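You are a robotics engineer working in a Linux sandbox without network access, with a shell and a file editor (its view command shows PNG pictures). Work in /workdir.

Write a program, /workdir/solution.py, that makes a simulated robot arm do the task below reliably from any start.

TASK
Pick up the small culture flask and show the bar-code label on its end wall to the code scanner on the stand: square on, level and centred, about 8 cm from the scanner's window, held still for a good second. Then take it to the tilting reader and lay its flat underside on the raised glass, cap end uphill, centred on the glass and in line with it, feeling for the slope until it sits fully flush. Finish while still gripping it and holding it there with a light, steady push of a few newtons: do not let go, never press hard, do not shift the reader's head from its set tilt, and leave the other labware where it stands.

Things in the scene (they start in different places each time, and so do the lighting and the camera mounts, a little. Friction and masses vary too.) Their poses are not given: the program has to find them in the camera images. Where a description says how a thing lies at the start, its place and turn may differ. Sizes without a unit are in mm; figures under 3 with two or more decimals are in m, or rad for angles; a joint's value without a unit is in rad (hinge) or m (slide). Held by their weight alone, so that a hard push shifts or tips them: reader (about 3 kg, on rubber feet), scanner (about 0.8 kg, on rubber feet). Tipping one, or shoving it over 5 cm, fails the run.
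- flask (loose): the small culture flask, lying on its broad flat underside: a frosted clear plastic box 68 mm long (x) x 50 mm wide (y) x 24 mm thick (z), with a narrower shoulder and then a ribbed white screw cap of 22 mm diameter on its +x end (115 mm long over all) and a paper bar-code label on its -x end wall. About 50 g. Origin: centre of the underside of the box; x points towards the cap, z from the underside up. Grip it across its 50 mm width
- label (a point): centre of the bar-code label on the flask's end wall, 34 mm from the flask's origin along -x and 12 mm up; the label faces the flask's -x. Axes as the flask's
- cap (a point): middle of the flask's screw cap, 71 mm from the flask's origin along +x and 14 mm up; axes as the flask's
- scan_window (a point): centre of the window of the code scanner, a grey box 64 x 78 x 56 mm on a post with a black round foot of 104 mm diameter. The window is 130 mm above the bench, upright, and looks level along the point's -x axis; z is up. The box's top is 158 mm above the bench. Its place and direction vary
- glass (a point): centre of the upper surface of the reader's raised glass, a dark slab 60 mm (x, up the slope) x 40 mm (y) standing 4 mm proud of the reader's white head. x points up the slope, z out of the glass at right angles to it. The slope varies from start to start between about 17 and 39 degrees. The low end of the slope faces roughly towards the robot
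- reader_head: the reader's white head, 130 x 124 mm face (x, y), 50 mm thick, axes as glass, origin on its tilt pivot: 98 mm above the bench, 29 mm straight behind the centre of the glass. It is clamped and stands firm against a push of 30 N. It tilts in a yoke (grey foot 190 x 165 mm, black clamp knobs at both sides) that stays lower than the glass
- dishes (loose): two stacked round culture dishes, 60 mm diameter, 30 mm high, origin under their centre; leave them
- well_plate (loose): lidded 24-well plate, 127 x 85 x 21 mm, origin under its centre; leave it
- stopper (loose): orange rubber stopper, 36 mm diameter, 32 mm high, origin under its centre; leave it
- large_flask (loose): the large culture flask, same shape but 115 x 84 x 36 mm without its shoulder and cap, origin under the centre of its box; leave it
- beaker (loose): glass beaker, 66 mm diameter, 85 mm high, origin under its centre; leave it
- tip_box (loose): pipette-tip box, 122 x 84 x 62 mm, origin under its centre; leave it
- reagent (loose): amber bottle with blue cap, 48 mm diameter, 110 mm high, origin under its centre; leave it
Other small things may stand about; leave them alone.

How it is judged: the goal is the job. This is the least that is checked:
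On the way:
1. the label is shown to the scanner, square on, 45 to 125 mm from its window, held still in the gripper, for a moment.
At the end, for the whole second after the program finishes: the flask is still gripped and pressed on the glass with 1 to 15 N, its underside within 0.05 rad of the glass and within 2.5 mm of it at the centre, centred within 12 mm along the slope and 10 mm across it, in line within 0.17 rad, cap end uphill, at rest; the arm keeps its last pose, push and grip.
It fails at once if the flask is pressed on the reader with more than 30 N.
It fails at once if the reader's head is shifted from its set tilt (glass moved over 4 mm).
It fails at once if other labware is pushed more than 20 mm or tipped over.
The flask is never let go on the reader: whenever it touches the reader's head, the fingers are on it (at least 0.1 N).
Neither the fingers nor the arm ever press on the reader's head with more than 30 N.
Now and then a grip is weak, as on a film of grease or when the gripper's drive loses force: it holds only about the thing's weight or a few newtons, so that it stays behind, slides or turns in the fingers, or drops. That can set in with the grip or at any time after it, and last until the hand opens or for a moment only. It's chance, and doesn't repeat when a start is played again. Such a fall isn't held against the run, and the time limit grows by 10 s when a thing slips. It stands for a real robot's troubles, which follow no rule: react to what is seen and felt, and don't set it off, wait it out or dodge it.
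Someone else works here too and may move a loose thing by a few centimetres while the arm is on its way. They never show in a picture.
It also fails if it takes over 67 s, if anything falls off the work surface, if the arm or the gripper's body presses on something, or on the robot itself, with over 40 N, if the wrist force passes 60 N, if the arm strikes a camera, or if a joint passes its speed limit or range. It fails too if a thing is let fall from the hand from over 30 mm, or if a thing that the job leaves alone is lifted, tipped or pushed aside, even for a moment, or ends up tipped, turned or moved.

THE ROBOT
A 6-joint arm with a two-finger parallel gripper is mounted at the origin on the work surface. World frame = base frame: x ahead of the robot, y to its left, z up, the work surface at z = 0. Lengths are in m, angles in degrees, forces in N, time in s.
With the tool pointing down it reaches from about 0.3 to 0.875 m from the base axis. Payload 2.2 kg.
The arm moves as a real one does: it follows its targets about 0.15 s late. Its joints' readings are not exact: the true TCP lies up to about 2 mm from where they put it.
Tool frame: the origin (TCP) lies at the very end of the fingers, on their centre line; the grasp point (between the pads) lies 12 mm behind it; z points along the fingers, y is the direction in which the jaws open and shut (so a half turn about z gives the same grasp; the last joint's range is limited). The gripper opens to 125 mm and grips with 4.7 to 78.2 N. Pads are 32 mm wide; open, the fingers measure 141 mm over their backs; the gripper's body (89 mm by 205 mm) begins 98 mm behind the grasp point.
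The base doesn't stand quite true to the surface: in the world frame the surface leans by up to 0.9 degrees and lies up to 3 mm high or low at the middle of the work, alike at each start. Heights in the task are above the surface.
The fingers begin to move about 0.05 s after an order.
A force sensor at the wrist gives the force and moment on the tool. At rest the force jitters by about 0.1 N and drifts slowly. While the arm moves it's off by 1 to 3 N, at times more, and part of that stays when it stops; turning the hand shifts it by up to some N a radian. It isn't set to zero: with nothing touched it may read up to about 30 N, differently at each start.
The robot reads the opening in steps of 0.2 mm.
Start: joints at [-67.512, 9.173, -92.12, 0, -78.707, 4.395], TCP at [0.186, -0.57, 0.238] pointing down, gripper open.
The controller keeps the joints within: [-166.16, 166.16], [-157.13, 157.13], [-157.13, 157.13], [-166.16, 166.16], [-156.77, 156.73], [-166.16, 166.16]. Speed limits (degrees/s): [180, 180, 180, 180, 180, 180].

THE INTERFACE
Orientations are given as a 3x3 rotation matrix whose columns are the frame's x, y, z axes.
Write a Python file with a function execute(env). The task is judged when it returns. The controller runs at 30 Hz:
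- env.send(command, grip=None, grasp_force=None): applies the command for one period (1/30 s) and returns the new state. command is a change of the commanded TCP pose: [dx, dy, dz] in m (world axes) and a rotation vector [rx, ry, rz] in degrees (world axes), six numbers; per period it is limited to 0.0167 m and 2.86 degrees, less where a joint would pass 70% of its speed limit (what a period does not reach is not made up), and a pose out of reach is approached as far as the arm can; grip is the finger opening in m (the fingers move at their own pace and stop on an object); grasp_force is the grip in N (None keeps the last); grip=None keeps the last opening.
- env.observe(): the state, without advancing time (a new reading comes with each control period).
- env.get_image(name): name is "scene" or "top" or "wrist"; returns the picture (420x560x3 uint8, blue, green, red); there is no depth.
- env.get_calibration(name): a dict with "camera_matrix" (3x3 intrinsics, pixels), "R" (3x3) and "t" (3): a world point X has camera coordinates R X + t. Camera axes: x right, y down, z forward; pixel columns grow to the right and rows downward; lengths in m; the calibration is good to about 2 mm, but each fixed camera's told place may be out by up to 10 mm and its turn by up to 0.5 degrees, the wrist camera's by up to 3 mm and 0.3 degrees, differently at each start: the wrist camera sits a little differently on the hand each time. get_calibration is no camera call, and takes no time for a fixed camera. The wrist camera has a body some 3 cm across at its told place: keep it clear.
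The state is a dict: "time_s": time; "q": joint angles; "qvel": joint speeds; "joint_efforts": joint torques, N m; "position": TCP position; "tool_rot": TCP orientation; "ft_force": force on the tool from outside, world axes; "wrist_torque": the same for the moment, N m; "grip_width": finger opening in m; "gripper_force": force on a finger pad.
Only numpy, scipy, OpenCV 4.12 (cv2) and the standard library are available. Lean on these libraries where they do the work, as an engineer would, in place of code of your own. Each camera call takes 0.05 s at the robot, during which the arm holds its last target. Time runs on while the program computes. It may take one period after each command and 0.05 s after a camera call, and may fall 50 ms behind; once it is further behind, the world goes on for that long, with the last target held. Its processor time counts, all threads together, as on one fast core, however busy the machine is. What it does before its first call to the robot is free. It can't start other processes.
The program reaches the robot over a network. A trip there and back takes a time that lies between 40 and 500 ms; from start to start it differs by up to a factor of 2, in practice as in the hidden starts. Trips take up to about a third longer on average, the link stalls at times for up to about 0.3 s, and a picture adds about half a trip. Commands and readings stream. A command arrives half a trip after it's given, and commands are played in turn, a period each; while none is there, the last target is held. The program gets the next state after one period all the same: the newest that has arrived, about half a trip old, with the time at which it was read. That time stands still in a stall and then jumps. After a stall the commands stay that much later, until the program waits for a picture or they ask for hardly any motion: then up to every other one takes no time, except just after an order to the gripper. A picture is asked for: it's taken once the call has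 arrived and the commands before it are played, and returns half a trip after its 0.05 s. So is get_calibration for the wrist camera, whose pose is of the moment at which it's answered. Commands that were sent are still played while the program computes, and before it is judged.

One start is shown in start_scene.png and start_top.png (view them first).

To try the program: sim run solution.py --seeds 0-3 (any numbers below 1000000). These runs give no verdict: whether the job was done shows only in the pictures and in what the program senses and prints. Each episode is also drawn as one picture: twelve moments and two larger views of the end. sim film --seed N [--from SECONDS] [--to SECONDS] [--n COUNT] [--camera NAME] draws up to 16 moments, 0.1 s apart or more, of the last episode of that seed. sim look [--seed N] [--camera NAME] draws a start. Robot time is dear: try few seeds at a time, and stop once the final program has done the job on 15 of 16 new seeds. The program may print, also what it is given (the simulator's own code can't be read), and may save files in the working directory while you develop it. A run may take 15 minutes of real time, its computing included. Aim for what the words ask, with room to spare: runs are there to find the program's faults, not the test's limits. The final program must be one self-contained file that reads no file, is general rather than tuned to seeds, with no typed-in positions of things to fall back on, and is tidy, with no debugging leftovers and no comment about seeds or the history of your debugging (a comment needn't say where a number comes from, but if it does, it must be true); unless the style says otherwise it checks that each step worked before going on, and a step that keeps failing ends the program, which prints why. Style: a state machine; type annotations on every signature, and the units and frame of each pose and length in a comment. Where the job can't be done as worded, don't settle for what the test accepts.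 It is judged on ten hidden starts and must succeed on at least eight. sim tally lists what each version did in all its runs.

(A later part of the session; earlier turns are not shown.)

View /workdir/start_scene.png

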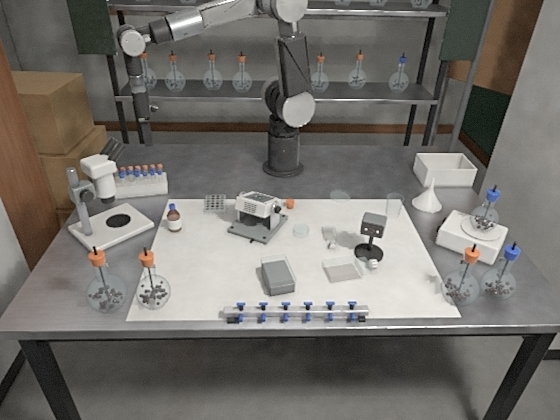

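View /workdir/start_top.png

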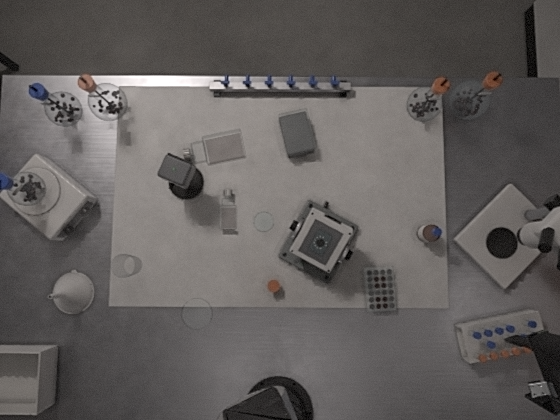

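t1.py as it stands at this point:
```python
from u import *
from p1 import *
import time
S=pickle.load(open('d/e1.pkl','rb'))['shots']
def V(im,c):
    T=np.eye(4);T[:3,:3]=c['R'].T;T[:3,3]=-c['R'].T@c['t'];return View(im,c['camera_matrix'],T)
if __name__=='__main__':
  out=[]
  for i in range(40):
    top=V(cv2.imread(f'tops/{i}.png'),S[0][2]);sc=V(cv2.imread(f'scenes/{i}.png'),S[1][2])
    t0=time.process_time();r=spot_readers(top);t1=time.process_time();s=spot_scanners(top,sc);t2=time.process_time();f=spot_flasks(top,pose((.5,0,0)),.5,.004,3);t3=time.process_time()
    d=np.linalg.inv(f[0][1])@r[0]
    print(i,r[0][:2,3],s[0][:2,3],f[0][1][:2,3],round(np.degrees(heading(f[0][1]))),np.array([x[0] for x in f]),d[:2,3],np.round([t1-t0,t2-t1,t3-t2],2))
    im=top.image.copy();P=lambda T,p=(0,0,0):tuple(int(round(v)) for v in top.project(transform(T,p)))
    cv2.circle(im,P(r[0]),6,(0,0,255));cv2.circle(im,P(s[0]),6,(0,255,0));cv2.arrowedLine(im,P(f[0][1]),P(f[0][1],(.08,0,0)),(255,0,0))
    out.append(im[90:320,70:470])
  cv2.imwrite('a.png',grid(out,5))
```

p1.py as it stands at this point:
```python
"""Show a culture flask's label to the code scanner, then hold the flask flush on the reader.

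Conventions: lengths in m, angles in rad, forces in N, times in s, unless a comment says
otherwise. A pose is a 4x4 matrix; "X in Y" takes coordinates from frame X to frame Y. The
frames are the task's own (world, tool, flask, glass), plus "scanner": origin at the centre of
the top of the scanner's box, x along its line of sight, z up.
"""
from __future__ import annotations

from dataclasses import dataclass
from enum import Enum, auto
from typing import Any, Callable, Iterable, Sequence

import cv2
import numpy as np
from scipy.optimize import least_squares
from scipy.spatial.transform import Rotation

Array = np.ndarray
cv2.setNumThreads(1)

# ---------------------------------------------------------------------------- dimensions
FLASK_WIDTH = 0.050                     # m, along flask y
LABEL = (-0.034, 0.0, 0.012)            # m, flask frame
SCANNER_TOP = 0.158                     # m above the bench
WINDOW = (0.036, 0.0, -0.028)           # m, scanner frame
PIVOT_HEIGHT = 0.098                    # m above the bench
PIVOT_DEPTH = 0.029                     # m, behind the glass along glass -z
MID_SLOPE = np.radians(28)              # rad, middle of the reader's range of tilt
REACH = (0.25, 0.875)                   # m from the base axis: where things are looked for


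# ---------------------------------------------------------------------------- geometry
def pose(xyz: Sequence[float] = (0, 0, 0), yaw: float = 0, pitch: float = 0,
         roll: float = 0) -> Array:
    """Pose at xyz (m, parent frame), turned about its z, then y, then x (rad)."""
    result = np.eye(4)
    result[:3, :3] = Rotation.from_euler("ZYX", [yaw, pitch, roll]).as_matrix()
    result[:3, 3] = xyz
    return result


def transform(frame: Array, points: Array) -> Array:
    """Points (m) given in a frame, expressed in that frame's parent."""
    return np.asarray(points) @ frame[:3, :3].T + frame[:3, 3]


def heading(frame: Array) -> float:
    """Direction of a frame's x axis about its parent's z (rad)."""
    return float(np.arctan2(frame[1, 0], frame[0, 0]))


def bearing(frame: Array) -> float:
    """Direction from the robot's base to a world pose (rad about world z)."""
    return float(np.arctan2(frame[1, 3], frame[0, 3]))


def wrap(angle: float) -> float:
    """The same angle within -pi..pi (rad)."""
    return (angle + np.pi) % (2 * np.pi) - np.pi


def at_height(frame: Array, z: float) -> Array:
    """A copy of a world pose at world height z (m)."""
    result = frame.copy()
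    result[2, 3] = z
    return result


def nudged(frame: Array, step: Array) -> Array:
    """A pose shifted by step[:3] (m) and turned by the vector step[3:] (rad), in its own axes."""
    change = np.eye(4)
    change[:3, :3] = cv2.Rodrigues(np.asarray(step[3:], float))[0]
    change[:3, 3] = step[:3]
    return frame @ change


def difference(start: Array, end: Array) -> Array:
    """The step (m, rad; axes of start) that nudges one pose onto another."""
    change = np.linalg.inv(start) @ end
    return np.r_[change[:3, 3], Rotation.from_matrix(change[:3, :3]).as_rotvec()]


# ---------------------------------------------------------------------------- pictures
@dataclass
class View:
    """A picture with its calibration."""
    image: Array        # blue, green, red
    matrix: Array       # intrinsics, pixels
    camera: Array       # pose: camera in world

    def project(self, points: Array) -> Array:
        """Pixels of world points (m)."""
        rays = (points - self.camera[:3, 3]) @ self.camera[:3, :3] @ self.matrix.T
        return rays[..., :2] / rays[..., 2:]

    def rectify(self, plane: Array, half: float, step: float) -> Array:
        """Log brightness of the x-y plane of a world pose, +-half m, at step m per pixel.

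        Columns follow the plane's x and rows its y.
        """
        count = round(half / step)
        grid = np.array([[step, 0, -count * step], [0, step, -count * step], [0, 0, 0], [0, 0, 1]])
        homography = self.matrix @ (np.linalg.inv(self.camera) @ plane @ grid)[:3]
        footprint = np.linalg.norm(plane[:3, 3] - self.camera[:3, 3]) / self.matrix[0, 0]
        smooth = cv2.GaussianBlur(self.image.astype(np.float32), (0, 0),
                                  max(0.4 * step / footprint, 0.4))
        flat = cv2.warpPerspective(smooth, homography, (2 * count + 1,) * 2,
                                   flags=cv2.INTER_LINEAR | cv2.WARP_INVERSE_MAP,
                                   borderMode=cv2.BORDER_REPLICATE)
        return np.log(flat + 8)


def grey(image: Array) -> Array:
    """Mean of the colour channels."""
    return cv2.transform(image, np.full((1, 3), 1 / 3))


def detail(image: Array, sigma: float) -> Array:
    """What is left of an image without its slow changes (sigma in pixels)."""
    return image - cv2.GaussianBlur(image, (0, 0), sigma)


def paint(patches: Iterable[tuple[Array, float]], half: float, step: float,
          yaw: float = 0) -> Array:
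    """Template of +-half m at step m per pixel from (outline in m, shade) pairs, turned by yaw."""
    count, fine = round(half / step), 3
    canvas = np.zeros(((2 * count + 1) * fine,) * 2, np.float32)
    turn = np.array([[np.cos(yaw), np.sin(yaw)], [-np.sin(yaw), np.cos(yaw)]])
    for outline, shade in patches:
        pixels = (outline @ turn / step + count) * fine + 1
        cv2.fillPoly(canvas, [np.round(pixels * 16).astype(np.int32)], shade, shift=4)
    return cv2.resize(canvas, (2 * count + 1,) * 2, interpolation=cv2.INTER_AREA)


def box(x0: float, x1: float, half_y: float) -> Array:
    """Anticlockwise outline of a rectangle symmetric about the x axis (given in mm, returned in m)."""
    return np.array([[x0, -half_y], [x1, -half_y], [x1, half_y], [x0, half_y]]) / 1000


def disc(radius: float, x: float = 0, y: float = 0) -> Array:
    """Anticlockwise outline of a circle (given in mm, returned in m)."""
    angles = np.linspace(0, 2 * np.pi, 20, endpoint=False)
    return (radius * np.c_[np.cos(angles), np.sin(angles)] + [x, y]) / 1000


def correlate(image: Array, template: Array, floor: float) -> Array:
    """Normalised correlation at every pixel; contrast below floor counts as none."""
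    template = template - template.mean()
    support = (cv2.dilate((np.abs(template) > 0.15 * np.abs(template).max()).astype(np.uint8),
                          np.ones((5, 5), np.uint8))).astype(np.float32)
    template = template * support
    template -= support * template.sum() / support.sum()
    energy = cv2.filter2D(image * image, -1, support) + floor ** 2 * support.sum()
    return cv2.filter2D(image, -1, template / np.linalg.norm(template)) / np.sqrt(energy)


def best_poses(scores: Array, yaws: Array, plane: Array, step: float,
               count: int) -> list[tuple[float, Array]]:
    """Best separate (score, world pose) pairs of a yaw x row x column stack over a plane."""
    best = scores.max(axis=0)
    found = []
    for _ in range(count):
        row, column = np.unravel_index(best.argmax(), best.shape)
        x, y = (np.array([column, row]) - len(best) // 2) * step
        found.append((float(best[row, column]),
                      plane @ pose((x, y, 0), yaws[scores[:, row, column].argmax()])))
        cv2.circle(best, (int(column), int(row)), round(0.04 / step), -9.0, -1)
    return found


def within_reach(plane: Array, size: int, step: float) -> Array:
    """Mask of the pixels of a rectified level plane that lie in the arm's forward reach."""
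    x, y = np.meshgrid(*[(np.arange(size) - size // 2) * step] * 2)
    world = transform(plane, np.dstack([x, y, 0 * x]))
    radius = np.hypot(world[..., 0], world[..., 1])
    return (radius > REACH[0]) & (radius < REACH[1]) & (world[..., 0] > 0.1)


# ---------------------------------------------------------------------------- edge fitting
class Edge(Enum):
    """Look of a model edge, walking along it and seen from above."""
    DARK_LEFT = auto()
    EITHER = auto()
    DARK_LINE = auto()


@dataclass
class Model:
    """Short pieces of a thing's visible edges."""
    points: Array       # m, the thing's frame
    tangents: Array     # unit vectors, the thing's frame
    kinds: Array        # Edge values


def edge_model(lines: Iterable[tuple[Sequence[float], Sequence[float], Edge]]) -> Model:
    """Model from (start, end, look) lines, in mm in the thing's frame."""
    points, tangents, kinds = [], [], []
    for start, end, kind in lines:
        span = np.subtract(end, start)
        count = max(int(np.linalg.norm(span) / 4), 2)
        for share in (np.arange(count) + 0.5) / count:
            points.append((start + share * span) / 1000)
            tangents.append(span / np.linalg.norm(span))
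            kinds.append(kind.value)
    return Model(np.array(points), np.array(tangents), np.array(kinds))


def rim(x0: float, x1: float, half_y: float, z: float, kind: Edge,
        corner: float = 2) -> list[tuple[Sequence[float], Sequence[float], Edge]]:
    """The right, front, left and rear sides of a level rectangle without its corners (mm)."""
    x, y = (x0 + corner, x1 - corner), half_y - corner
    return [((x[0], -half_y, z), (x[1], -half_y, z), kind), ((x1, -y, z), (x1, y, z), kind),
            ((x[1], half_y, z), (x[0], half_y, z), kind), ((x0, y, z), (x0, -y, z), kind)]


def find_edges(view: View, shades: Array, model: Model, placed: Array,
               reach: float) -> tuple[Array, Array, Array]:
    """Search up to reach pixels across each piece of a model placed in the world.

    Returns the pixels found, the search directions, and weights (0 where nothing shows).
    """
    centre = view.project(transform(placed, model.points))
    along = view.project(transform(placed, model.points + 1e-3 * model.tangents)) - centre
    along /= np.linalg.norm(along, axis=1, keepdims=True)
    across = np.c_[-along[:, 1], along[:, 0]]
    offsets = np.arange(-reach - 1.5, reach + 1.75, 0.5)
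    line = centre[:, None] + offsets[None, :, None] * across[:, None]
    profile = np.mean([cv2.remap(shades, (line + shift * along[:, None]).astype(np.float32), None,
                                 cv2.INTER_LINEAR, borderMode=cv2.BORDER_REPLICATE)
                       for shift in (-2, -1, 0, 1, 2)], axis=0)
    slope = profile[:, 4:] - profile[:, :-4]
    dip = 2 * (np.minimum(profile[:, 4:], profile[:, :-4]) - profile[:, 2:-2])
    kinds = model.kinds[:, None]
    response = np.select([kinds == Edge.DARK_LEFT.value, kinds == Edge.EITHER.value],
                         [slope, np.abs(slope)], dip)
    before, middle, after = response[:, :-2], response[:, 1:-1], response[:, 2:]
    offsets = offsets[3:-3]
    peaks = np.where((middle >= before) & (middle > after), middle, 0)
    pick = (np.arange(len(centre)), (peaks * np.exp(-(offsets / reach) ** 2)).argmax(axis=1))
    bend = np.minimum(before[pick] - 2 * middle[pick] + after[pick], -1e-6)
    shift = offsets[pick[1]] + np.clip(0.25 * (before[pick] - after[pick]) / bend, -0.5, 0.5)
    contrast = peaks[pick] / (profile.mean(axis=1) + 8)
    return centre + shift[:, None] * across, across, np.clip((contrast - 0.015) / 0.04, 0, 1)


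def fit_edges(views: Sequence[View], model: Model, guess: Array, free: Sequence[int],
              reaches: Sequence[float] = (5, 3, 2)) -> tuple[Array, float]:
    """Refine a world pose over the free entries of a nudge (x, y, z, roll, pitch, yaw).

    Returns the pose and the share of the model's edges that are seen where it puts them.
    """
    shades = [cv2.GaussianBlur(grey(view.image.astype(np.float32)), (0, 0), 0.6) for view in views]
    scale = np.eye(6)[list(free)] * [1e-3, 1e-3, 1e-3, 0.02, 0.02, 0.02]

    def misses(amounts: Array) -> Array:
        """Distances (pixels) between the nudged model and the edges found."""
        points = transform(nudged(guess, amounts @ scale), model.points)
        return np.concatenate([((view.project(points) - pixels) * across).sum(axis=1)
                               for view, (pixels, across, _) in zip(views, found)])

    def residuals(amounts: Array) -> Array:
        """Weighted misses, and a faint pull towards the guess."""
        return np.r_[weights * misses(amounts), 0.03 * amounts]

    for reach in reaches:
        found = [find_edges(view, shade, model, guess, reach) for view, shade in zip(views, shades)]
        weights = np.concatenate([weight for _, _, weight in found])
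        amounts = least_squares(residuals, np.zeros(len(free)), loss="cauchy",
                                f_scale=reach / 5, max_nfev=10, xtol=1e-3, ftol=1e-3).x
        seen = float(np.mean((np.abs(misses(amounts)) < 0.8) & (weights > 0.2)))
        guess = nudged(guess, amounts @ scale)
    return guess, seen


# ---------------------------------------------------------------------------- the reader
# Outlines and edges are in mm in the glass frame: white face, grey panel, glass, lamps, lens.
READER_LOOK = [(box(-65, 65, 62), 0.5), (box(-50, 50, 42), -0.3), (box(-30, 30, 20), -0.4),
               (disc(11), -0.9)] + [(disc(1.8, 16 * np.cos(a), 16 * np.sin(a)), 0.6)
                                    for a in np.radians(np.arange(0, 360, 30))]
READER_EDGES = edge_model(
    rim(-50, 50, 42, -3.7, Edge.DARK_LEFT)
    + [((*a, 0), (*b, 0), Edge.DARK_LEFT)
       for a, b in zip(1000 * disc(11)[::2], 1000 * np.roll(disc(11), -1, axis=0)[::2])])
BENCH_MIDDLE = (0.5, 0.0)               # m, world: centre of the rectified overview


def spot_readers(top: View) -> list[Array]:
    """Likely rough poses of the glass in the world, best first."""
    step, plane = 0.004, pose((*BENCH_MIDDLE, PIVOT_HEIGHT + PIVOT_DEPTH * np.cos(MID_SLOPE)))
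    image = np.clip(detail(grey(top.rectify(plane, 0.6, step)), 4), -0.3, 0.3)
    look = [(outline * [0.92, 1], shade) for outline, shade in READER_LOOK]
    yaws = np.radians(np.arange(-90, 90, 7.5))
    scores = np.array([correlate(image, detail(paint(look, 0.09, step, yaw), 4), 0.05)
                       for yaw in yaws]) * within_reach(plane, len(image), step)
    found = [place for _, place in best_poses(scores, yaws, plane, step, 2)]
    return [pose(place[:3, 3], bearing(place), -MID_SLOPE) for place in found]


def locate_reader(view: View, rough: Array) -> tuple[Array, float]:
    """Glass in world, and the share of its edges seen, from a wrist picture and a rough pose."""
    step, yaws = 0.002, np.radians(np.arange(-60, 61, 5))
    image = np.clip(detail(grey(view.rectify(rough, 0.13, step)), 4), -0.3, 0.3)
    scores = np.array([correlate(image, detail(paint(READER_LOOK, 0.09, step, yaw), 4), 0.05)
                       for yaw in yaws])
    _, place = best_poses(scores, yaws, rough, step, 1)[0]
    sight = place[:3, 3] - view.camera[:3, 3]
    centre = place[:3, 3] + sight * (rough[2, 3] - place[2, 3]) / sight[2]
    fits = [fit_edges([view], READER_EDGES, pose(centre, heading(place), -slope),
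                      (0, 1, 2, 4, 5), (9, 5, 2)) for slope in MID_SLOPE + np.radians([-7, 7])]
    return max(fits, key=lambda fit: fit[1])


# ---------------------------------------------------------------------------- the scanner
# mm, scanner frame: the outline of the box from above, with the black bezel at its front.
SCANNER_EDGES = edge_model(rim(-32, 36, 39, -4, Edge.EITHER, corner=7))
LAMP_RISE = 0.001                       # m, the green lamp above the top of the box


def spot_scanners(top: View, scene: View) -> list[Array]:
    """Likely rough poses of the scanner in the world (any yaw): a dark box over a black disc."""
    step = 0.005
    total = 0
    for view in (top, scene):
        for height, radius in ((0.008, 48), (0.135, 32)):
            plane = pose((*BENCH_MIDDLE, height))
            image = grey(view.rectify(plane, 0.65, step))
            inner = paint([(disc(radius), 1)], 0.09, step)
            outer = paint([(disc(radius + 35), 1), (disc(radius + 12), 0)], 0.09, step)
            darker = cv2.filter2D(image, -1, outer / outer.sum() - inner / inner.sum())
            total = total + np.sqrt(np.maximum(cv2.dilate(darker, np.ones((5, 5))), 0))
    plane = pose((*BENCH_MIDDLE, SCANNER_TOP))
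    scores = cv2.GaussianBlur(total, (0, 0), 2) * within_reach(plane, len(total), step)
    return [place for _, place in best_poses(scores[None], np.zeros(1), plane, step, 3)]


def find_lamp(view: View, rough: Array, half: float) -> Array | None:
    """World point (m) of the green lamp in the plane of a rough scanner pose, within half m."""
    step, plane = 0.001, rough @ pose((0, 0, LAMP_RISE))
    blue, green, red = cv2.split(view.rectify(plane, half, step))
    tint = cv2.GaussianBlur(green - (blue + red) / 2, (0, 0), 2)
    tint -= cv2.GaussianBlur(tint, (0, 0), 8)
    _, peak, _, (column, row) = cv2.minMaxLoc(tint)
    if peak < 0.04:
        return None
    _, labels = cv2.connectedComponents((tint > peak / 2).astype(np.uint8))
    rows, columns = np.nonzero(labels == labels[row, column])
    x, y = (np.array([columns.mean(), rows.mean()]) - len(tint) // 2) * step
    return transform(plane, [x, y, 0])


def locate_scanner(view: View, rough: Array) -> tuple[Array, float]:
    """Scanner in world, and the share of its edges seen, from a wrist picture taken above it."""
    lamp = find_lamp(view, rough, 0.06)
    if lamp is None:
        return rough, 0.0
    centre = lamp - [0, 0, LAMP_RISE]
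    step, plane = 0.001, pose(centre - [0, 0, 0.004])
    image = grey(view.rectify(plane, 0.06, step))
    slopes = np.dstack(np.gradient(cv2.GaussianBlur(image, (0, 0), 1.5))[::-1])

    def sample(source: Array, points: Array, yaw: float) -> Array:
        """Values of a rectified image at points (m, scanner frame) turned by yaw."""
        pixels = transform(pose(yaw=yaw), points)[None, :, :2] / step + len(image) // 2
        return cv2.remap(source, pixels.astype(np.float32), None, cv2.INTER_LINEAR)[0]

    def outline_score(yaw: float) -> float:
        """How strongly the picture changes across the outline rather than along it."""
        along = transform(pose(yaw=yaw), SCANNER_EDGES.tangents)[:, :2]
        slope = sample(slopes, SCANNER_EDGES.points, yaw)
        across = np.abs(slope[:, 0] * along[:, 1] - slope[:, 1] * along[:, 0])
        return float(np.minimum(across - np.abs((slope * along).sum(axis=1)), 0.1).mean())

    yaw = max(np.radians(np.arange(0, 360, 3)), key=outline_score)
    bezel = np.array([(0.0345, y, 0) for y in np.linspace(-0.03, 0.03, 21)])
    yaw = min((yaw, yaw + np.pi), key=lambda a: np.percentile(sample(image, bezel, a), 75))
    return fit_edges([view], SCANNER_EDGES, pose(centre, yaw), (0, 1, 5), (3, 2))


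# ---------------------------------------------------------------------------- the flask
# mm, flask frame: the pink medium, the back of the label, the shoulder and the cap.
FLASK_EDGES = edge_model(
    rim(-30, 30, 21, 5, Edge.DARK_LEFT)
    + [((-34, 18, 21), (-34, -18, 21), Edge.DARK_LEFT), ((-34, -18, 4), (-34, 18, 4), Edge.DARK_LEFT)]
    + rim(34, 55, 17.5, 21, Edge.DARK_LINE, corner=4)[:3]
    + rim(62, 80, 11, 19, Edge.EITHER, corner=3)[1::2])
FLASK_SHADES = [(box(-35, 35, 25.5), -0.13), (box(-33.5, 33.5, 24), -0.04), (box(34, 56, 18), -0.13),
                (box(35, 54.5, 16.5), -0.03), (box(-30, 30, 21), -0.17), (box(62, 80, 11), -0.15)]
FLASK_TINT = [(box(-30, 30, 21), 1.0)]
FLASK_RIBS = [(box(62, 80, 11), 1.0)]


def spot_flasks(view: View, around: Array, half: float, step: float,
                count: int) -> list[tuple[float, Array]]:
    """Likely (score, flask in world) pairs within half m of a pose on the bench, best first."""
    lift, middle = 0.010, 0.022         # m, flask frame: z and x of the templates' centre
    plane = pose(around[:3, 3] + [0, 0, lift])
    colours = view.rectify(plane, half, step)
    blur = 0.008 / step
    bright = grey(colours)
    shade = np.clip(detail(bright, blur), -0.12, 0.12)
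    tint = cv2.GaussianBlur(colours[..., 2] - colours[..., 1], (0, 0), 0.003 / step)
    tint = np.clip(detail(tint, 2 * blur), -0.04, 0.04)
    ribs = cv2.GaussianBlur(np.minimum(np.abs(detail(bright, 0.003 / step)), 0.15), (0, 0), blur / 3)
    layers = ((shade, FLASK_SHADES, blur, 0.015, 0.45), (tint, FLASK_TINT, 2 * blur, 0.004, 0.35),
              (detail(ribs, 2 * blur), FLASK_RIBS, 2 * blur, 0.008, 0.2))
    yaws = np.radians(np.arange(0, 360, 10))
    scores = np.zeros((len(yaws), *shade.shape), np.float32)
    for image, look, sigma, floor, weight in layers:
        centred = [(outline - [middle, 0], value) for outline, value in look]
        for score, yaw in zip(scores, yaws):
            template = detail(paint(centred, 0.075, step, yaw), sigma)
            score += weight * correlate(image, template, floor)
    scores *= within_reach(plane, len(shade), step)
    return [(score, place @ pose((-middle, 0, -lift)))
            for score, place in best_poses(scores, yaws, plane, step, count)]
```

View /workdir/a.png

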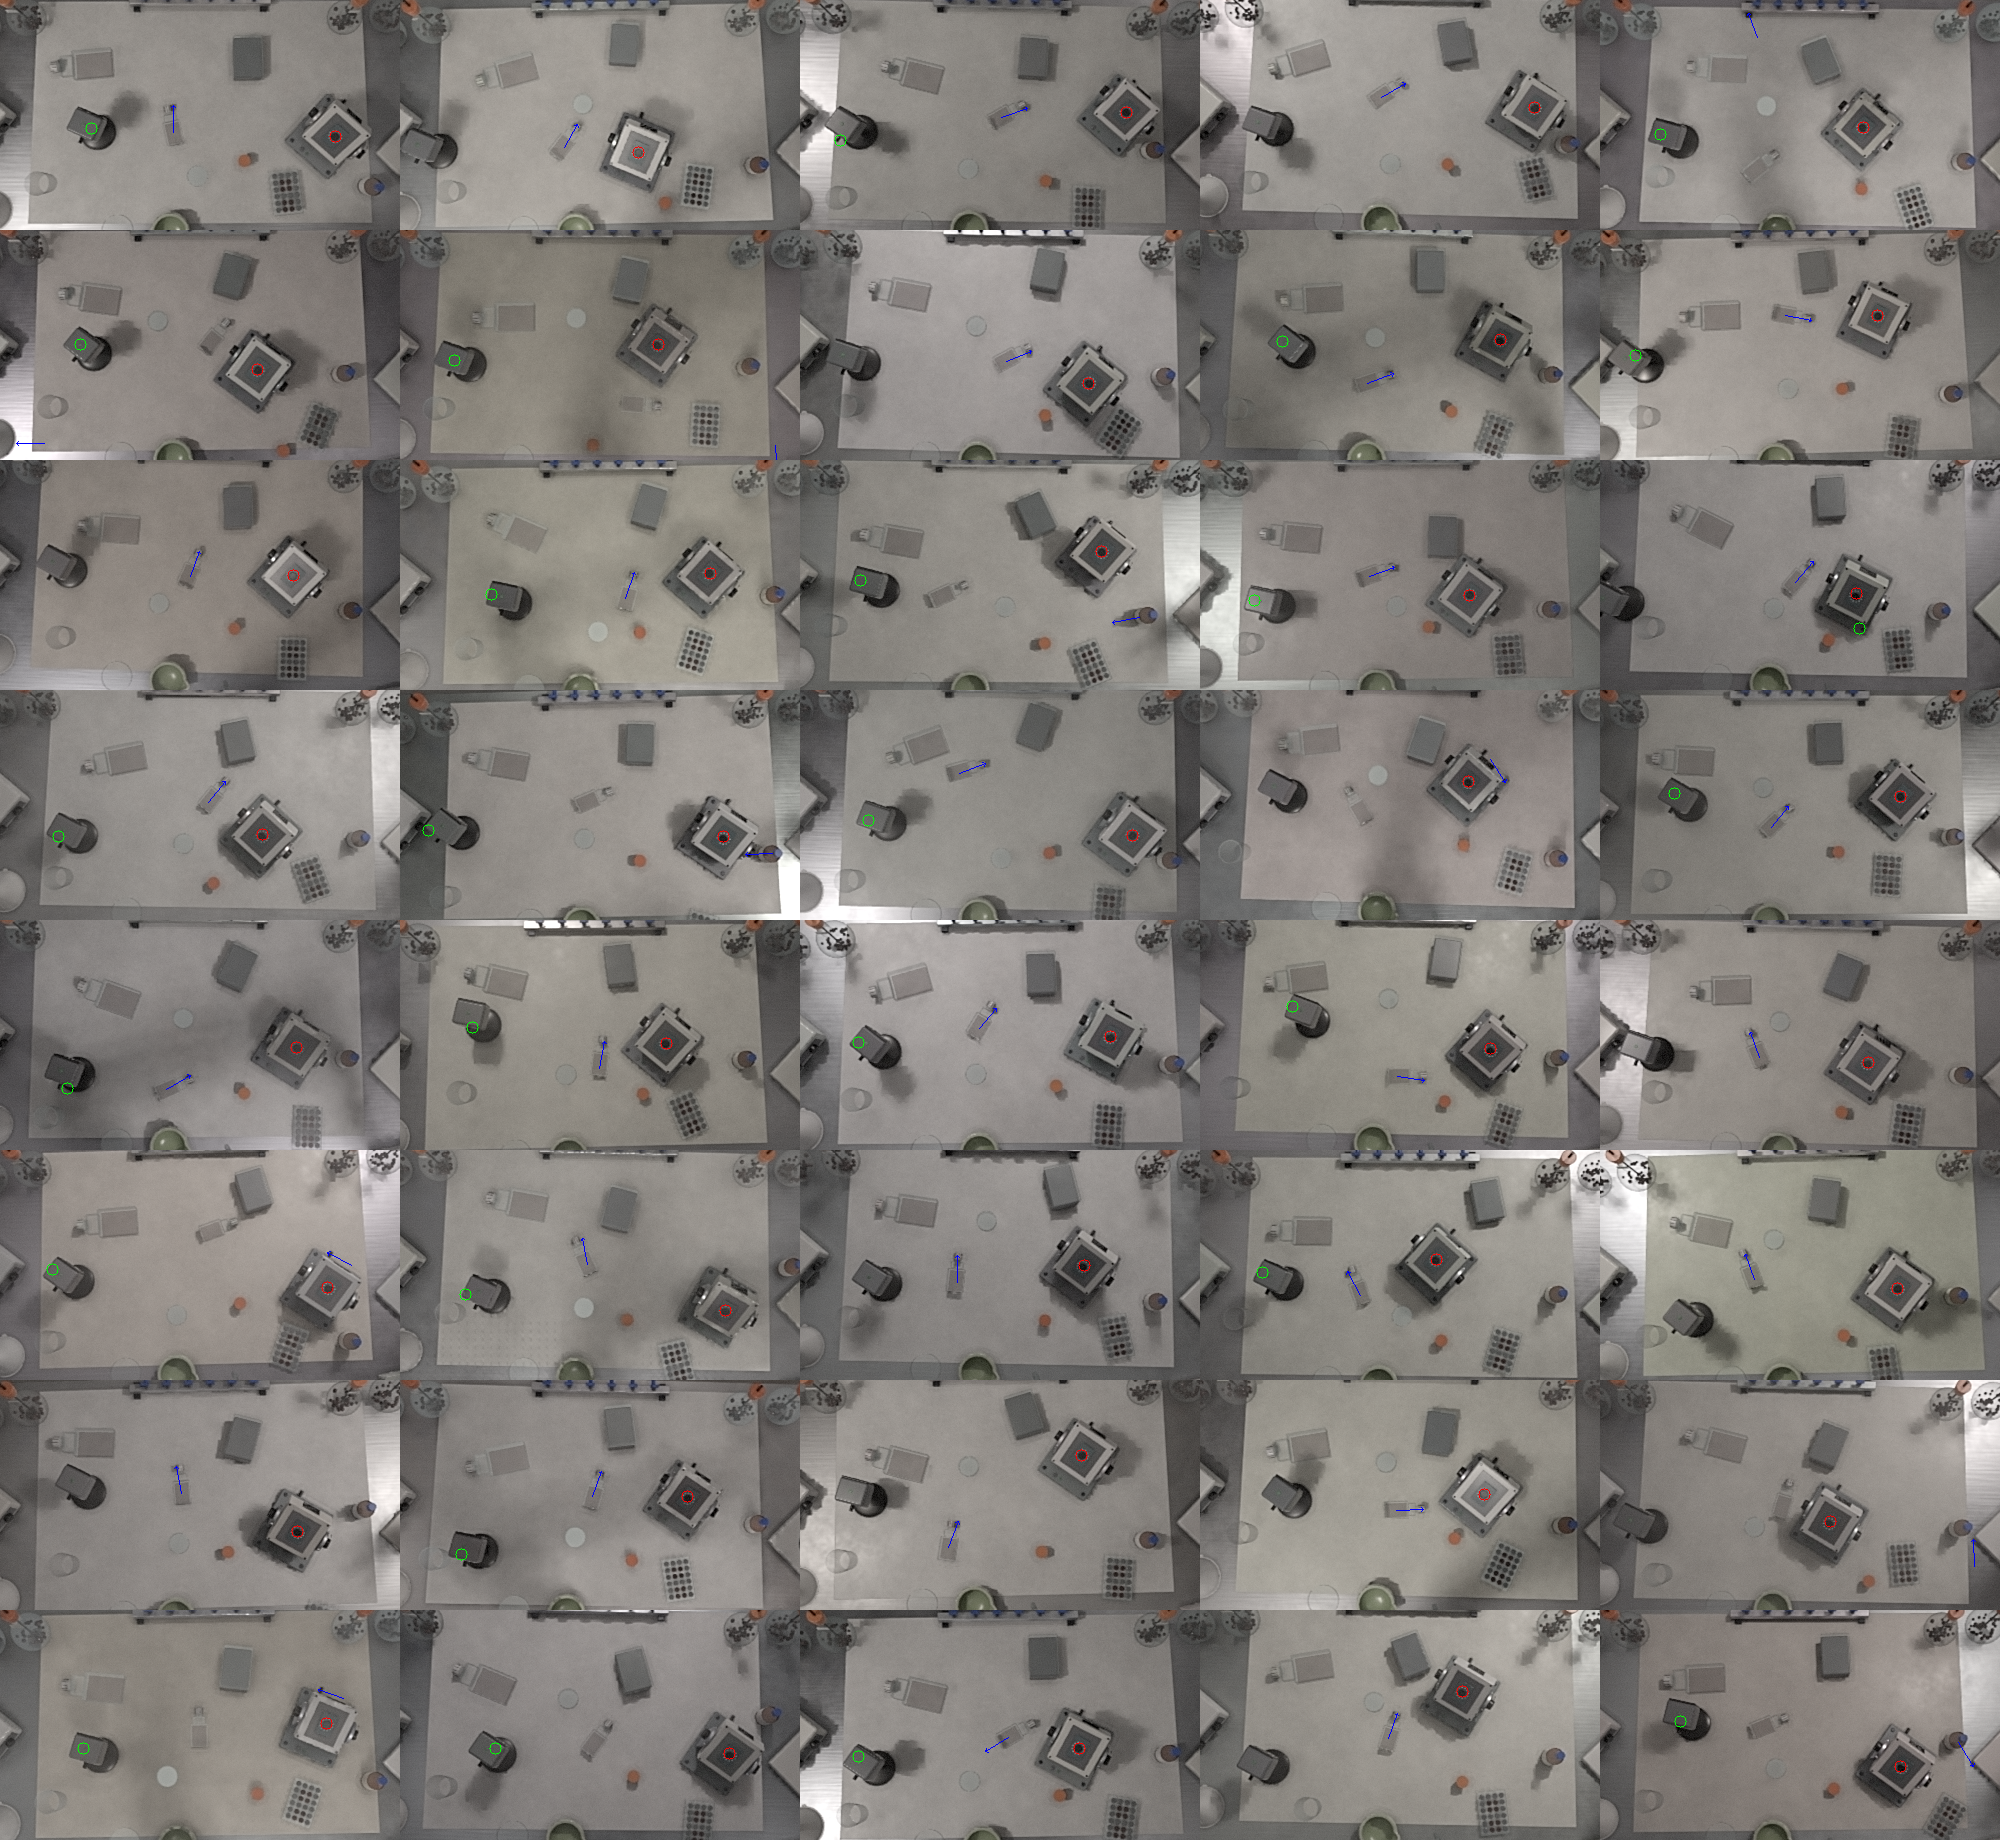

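```bash
cd /workdir; cat > reg.py <<'E'
from t1 import *
import os
sift=cv2.SIFT_create(contrastThreshold=.015);os.makedirs('reg',exist_ok=True)
for nm,k in(('tops',0),('scenes',1)):
  k0,d0=sift.detectAndCompute(S[k][1],None)
  for i in range(40):
    im=cv2.imread(f'{nm}/{i}.png');k1,d1=sift.detectAndCompute(im,None)
    m=[a for a,b in cv2.BFMatcher().knnMatch(d1,d0,2) if a.distance<.8*b.distance]
    a=np.float32([k1[x.queryIdx].pt for x in m]);b=np.float32([k0[x.trainIdx].pt for x in m]);ok=np.linalg.norm(a-b,axis=1)<30
    H,inl=cv2.estimateAffinePartial2D(a[ok],b[ok],ransacReprojThreshold=2)
    pickle.dump(np.vstack([H,[0,0,1]]),open(f'reg/{nm}{i}.pkl','wb'))
E
python3 reg.py
cat > t2.py <<'E'
from t1 import *
def load(i):
    r=[]
    for nm,k in(('tops',0),('scenes',1)):
        v=V(cv2.imread(f'{nm}/{i}.png'),S[k][2]);v.matrix=np.linalg.inv(pickle.load(open(f'reg/{nm}{i}.pkl','rb')))@v.matrix;r.append(v)
    return r
if __name__=='__main__':
  acc=[]
  for i in [0,1,2,3,7,8,9,10,13,14,15,17,19,21,22,23,24,27,28,29,30,31,32,33,38]:
    top,_=load(i)
    f=spot_flasks(top,pose((.55,0.05,0)),.2,.004,1)[0][1]
    f=spot_flasks(top,f,.1,.002,1)[0][1]
    c=top.rectify(f@pose((.022,0,.01)),.1,.001);c-=np.median(c,axis=(0,1));acc.append(c)
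  m=np.median(acc,0);acc.append(m)
  cv2.imwrite('a.png',np.vstack([grid([np.clip(170+400*a,0,255) for a in acc],7),grid([np.clip(128+2000*cv2.GaussianBlur(a[...,2]-a[...,1],(0,0),3),0,255)[...,None].repeat(3,2) for a in acc],7)]))
  print(m[100,40:170:3].mean(1),m[60:140:3,80].mean(1),m[100,80])
E
python3 t2.py
```

View /workdir/a.png

```text
[-0.1348 -0.1814 -0.2005 -0.2275 -0.2443 -0.2366 -0.2276 -0.2072 -0.1993 -0.1947 -0.1915 -0.1951 -0.1946 -0.1952 -0.194  -0.1931 -0.196  -0.1974 -0.2026 -0.1955 -0.1959
 -0.2042 -0.1768 -0.0983 -0.0982 -0.054  -0.0156 -0.0233 -0.0392 -0.0482 -0.0671 -0.1245 -0.1259 -0.1679 -0.1802 -0.1664 -0.1565 -0.1824 -0.188  -0.1774 -0.1622 -0.0896
 -0.035  -0.0228] [-0.0067 -0.0046 -0.0059 -0.0124 -0.0103 -0.0475 -0.1115 -0.1798 -0.2106 -0.2056 -0.1982 -0.1931 -0.1913 -0.1948 -0.1922 -0.1909 -0.1879 -0.1897 -0.2007 -0.1911 -0.1505
 -0.0723 -0.0563 -0.0474 -0.0082  0.0077  0.0059] [-0.197  -0.2017 -0.1827]
[ WARN:0@25.526] global loadsave.cpp:1063 imwrite_ Unsupported depth image for selected encoder is fallbacked to CV_8U.
```

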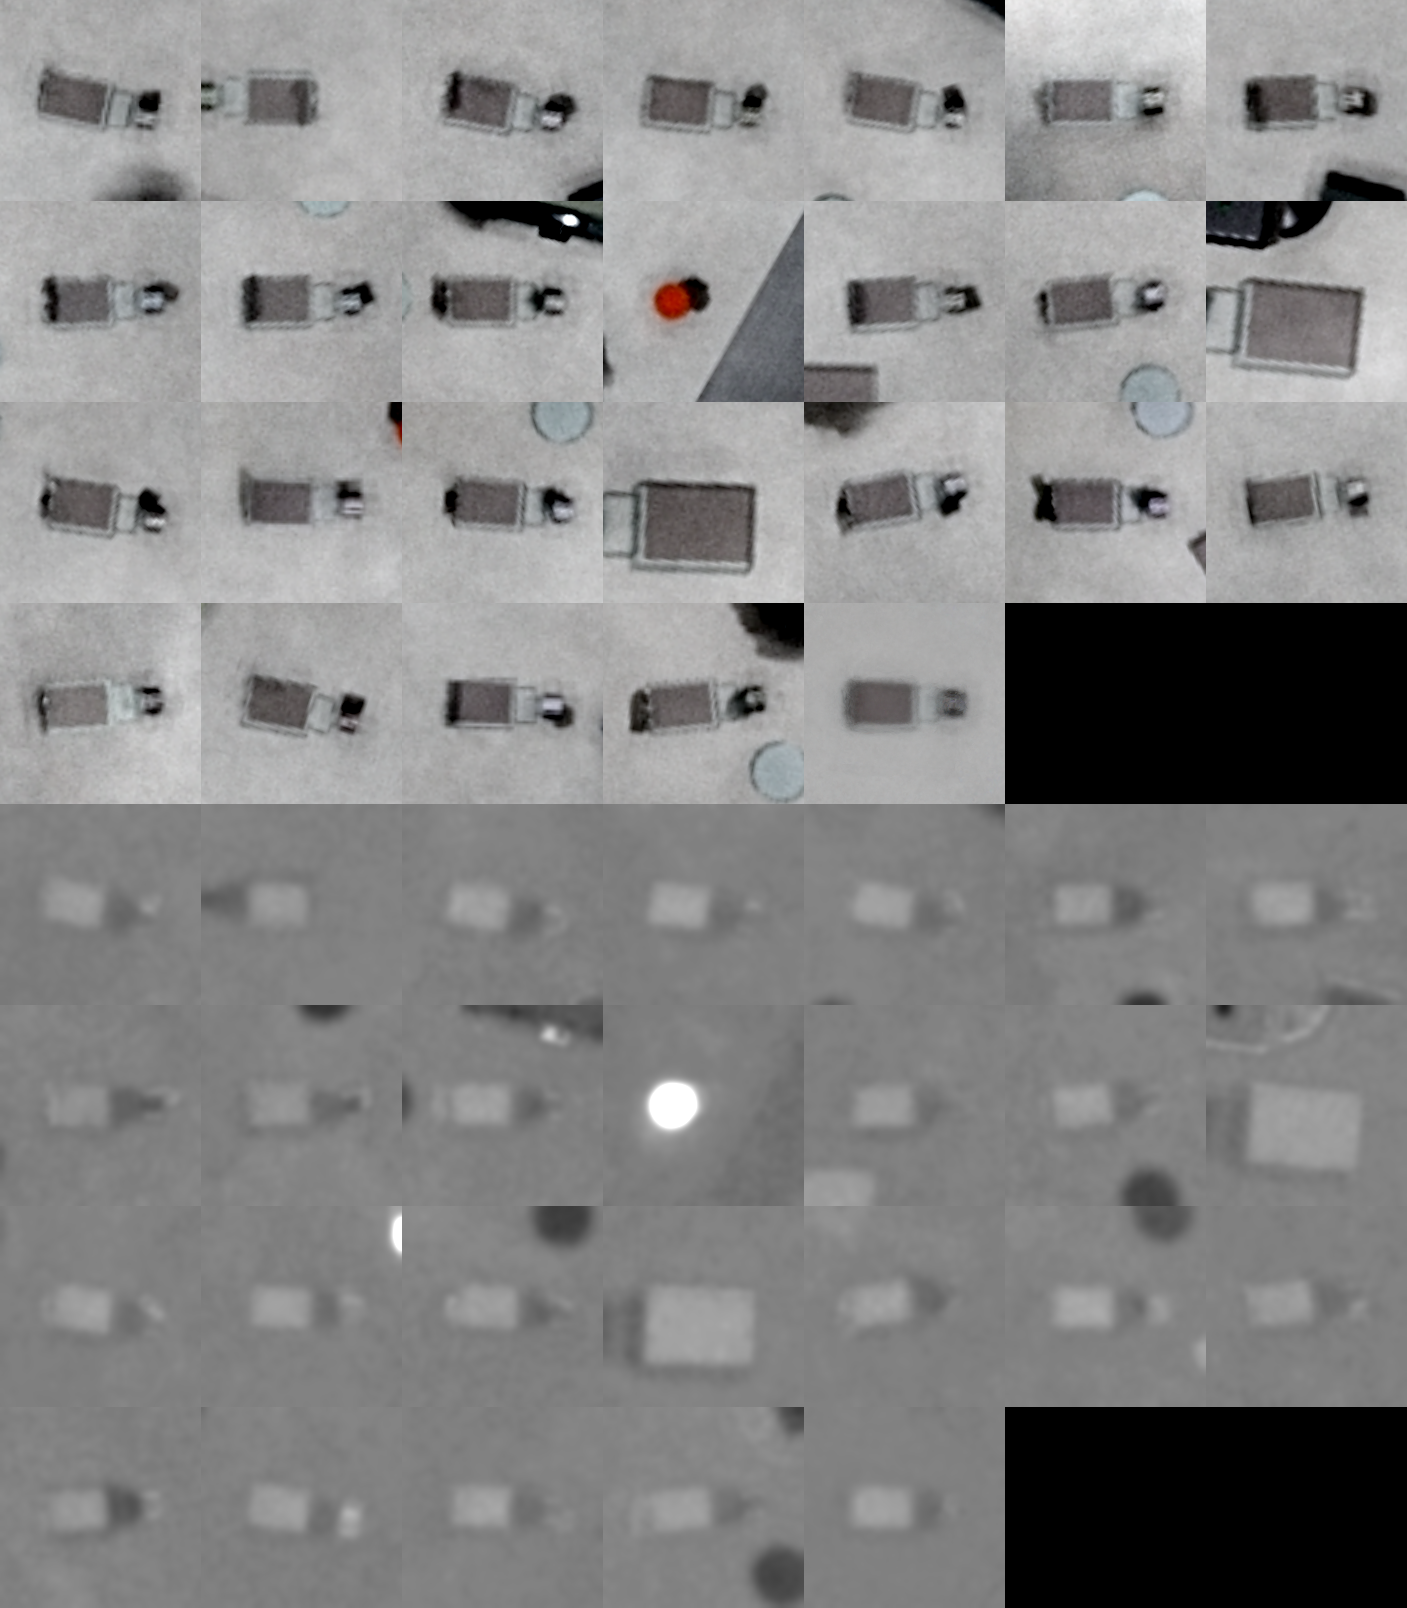

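```bash
cd /workdir; python3 - <<'E'
import re
s=open('p1.py').read()
a=s.index('def correlate');b=s.index('def best_poses')
s=s[:a]+'''def correlate(image: Array, template: Array, floor: float) -> Array:
    """Correlation at every pixel, normalised around the template's features.

    Contrast well below floor counts as none.
    """
    strong = (np.abs(template) > 0.1 * np.abs(template).max()).astype(np.uint8)
    support = cv2.morphologyEx(strong, cv2.MORPH_CLOSE, np.ones((5, 5))).astype(np.float32)
    template = support * (template - (template * support).sum() / support.sum())
    energy = np.maximum(cv2.filter2D(image * image, -1, support), 0) + floor ** 2 * support.sum()
    return cv2.filter2D(image, -1, template / np.linalg.norm(template)) / np.sqrt(energy)


'''+s[b:]
a=s.index('FLASK_SHADES =')
s=s[:a]+'''# The same from above, as log brightness and as log red over green, against the bench.
FLASK_SHADES = [(box(-35, 35, 25), -0.08), (box(34, 56, 18), -0.04), (box(-35, 30, 21), -0.2),
                (box(60, 81, 12), -0.18)]
FLASK_TINT = [(box(-35, 35, 25), -0.004), (box(34, 56, 18), -0.012), (box(-30, 30, 21), 0.02)]


def spot_flasks(view: View, around: Array, half: float, step: float, yaws: Array,
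                count: int) -> list[tuple[float, Array]]:
    """Likely (score, flask in world) pairs within half m of a pose on the bench, best first."""
    lift, middle = 0.008, 0.022         # m, flask frame: z and x of the templates' centre
    plane = pose(around[:3, 3] + [0, 0, lift])
    colours = view.rectify(plane, half, step)
    sigma = 0.012 / step
    layers = ((grey(colours), FLASK_SHADES, 0.25, 0.015),
              (colours[..., 2] - colours[..., 1], FLASK_TINT, 0.06, 0.002))
    scores = np.zeros((len(yaws), *colours.shape[:2]), np.float32)
    for image, look, limit, floor in layers:
        image = cv2.GaussianBlur(np.clip(detail(image, sigma), -limit, limit), (0, 0), sigma / 5)
        centred = [(outline - [middle, 0], value) for outline, value in look]
        for score, yaw in zip(scores, yaws):
            template = detail(paint(centred, 0.08, step, yaw), sigma)
            score += correlate(image, cv2.GaussianBlur(template, (0, 0), sigma / 5), floor) / 2
    scores *= within_reach(plane, scores.shape[1], step)
    return [(score, place @ pose((-middle, 0, -lift)))
            for score, place in best_poses(scores, yaws, plane, step, count)]
'''
open('p1.py','w').write(s)
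E
cat > t3.py <<'E'
from t2 import *
out=[]
for i in range(40):
    top,sc=load(i)
    t0=time.process_time();r=spot_readers(top);t1=time.process_time();s=spot_scanners(top,sc);t2=time.process_time();f=spot_flasks(top,pose((.5,0,0)),.5,.005,np.radians(np.arange(0,360,12)),3);t3=time.process_time()
    d=np.linalg.inv(f[0][1])@r[0]
    print(i,r[0][:2,3],s[0][:2,3],s[1][:2,3],f[0][1][:2,3],round(np.degrees(heading(f[0][1]))),np.array([x[0] for x in f]),d[:2,3],np.round([t1-t0,t2-t1,t3-t2],2))
    im=top.image.copy();P=lambda T,p=(0,0,0):tuple(int(round(v)) for v in top.project(transform(T,p)))
    cv2.circle(im,P(r[0]),6,(0,0,255));cv2.circle(im,P(s[0]),6,(0,255,0));cv2.arrowedLine(im,P(f[0][1]),P(f[0][1],(.08,0,0)),(255,0,0))
    out.append(im[90:320,70:470])
cv2.imwrite('a.png',grid(out,5))
E
python3 t3.py
```

```text
0 [ 0.532 -0.356] [0.555 0.275] [ 0.475 -0.62 ] [0.5515 0.0796] -168 [0.6293 0.6165 0.4536] [0.1097 0.422 ] [0.62 0.08 0.46]
1 [ 0.496 -0.096] [ 0.475 -0.625] [0.53  0.455] [0.5222 0.1229] -36 [0.6021 0.5808 0.4248] [ 0.1075 -0.1925] [0.53 0.08 0.46]
2 [ 0.604 -0.344] [0.535 0.385] [ 0.475 -0.625] [ 0.596  -0.0041] 120 [0.6153 0.608  0.4369] [-0.2984  0.163 ] [0.56 0.08 0.49]
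3 [ 0.596 -0.328] [0.525 0.385] [ 0.48  -0.625] [0.634  0.0891] -60 [0.6794 0.6345 0.429 ] [ 0.3422 -0.2414] [0.57 0.08 0.37]
4 [ 0.568 -0.144] [0.53  0.375] [ 0.475 -0.625] [0.758 0.28 ] 0 [0.4945 0.4728 0.4684] [-0.19  -0.424] [0.43 0.05 0.35]
5 [ 0.52  -0.152] [0.575 0.29 ] [ 0.475 -0.62 ] [ 0.6078 -0.0279] 144 [0.5656 0.5516 0.5316] [-0.0019  0.152 ] [0.43 0.06 0.38]
6 [ 0.6   -0.152] [ 0.47  -0.625] [0.55 0.38] [ 0.4427 -0.0931] -84 [0.511  0.4572 0.4313] [0.075  0.1503] [0.45 0.07 0.35]
7 [ 0.5   -0.208] [ 0.48  -0.625] [0.535 0.415] [0.5682 0.0109] -72 [0.6532 0.6039 0.4424] [ 0.1871 -0.1325] [0.47 0.07 0.45]
8 [ 0.612 -0.276] [0.565 0.275] [ 0.485 -0.635] [0.4932 0.0859] -72 [0.5733 0.477  0.4366] [0.3809 0.0011] [0.42 0.06 0.35]
9 [ 0.672 -0.212] [0.565 0.43 ] [ 0.475 -0.625] [0.7082 0.0541] 72 [0.6205 0.6203 0.433 ] [-0.2642 -0.0478] [0.52 0.06 0.37]
10 [ 0.576 -0.252] [ 0.475 -0.62 ] [0.585 0.375] [0.5801 0.0361] 156 [0.5694 0.5641 0.4487] [-0.1134  0.2648] [0.43 0.06 0.37]
11 [ 0.596 -0.272] [0.52 0.28] [ 0.47  -0.625] [ 0.5385 -0.0454] -12 [0.5039 0.4729 0.4628] [ 0.1034 -0.2097] [0.47 0.06 0.35]
12 [ 0.656 -0.276] [0.545 0.34 ] [0.58 0.36] [ 0.4877 -0.4081] -84 [0.4861 0.4859 0.45  ] [-0.1138  0.1812] [0.43 0.06 0.36]
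13 [ 0.532 -0.172] [0.51  0.355] [ 0.475 -0.625] [0.5982 0.1109] -72 [0.5673 0.5632 0.4613] [ 0.2486 -0.1504] [0.52 0.08 0.5 ]
14 [ 0.524 -0.148] [ 0.475 -0.625] [0.48  0.475] [0.5622 0.0179] -36 [0.5019 0.4772 0.4069] [ 0.0666 -0.1567] [0.52 0.08 0.48]
15 [ 0.5   -0.144] [0.495 0.375] [ 0.465 -0.63 ] [0.6072 0.0029] -36 [0.6033 0.4633 0.4081] [-0.0004 -0.1819] [0.51 0.06 0.36]
16 [ 0.504 -0.3  ] [0.54  0.415] [ 0.48 -0.65] [0.629  0.0791] -60 [0.5296 0.4834 0.4716] [ 0.2658 -0.2978] [0.46 0.08 0.44]
17 [ 0.508 -0.324] [0.54 0.35] [ 0.475 -0.62 ] [0.6982 0.1509] -72 [0.643 0.609 0.419] [ 0.3929 -0.3277] [0.48 0.06 0.38]
18 [ 0.636 -0.16 ] [ 0.475 -0.625] [0.595 0.345] [0.7785 0.3054] 12 [0.4493 0.4342 0.4299] [-0.2361 -0.4256] [0.48 0.06 0.38]
19 [ 0.62  -0.276] [0.61 0.32] [ 0.485 -0.65 ] [0.5553 0.0863] -48 [0.551  0.5028 0.4342] [ 0.3126 -0.1944] [0.49 0.09 0.47]
20 [ 0.548 -0.268] [0.475 0.355] [0.455 0.32 ] [0.434  0.0891] -60 [0.6208 0.5226 0.4108] [ 0.3662 -0.0798] [0.44 0.06 0.39]
21 [ 0.576 -0.188] [0.645 0.33 ] [ 0.475 -0.625] [ 0.5285 -0.0054] -12 [0.5208 0.4108 0.4074] [ 0.0844 -0.1687] [0.47 0.06 0.37]
22 [ 0.58  -0.264] [0.545 0.355] [ 0.475 -0.625] [0.6272 0.0929] -36 [0.6255 0.517  0.4476] [ 0.1716 -0.3165] [0.45 0.06 0.38]
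23 [ 0.54  -0.236] [0.6   0.275] [ 0.475 -0.625] [0.4673 0.0119] -96 [0.6424 0.5663 0.3986] [0.2389 0.0982] [0.43 0.06 0.37]
24 [ 0.524 -0.156] [0.54  0.425] [ 0.48  -0.625] [0.5449 0.1511] 24 [0.5752 0.4837 0.4371] [-0.144 -0.272] [0.55 0.08 0.49]
25 [ 0.5   -0.332] [0.525 0.38 ] [ 0.465 -0.635] [ 0.6832 -0.0141] -72 [0.4848 0.4461 0.4203] [ 0.2458 -0.2725] [0.56 0.07 0.37]
26 [ 0.468 -0.324] [0.5   0.325] [ 0.48 -0.62] [0.5999 0.0561] 24 [0.5202 0.4684 0.4619] [-0.2751 -0.2935] [0.49 0.08 0.5 ]
27 [ 0.576 -0.204] [0.505 0.36 ] [ 0.475 -0.62 ] [0.533 0.16 ] 0 [0.4532 0.4212 0.4168] [ 0.043 -0.364] [0.58 0.08 0.37]
28 [ 0.616 -0.072] [0.55  0.355] [ 0.47 -0.63] [0.5322 0.1471] 36 [0.5508 0.4825 0.4664] [-0.061  -0.2265] [0.47 0.07 0.47]
29 [ 0.524 -0.228] [0.435 0.31 ] [ 0.475 -0.625] [0.5735 0.1654] 12 [0.5422 0.4628 0.4283] [-0.1302 -0.3745] [0.44 0.06 0.37]
30 [ 0.5   -0.248] [0.625 0.33 ] [ 0.48 -0.65] [0.6285 0.0654] 12 [0.6323 0.5588 0.4843] [-0.1908 -0.2799] [0.45 0.06 0.49]
31 [ 0.604 -0.248] [0.45  0.345] [ 0.475 -0.625] [0.6135 0.0096] -12 [0.5567 0.4697 0.4589] [ 0.0443 -0.2539] [0.49 0.06 0.39]
32 [ 0.676 -0.22 ] [0.58 0.36] [0.585 0.4  ] [0.4385 0.1596] -12 [0.665  0.6293 0.4774] [ 0.3112 -0.3219] [0.45 0.06 0.41]
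33 [ 0.58  -0.196] [ 0.475 -0.62 ] [0.565 0.335] [0.5427 0.0369] -84 [0.6196 0.5987 0.4576] [0.2355 0.0128] [0.46 0.06 0.47]
34 [ 0.52  -0.076] [ 0.47 -0.63] [0.49  0.445] [0.5685 0.0646] -12 [0.4964 0.4413 0.399 ] [-0.0182 -0.1476] [0.44 0.06 0.54]
35 [ 0.592 -0.316] [0.53  0.305] [ 0.475 -0.625] [0.5835 0.0204] 12 [0.4631 0.4611 0.4418] [-0.0616 -0.3308] [0.49 0.06 0.36]
36 [ 0.512 -0.364] [0.5   0.275] [ 0.48  -0.625] [0.5372 0.0029] -36 [0.5309 0.4531 0.4106] [ 0.1953 -0.3117] [0.45 0.06 0.5 ]
37 [ 0.536 -0.18 ] [ 0.48 -0.62] [0.5  0.36] [0.584  0.0041] -60 [0.635  0.6215 0.4446] [ 0.1354 -0.1336] [0.58 0.08 0.5 ]
38 [ 0.664 -0.144] [0.445 0.39 ] [ 0.47 -0.63] [0.5435 0.0596] -12 [0.5065 0.4332 0.3999] [ 0.1602 -0.1741] [0.58 0.08 0.51]
39 [ 0.476 -0.272] [0.595 0.315] [ 0.47 -0.63] [0.5982 0.1209] -72 [0.4766 0.4245 0.4173] [ 0.3359 -0.2376] [0.57 0.06 0.41]
```

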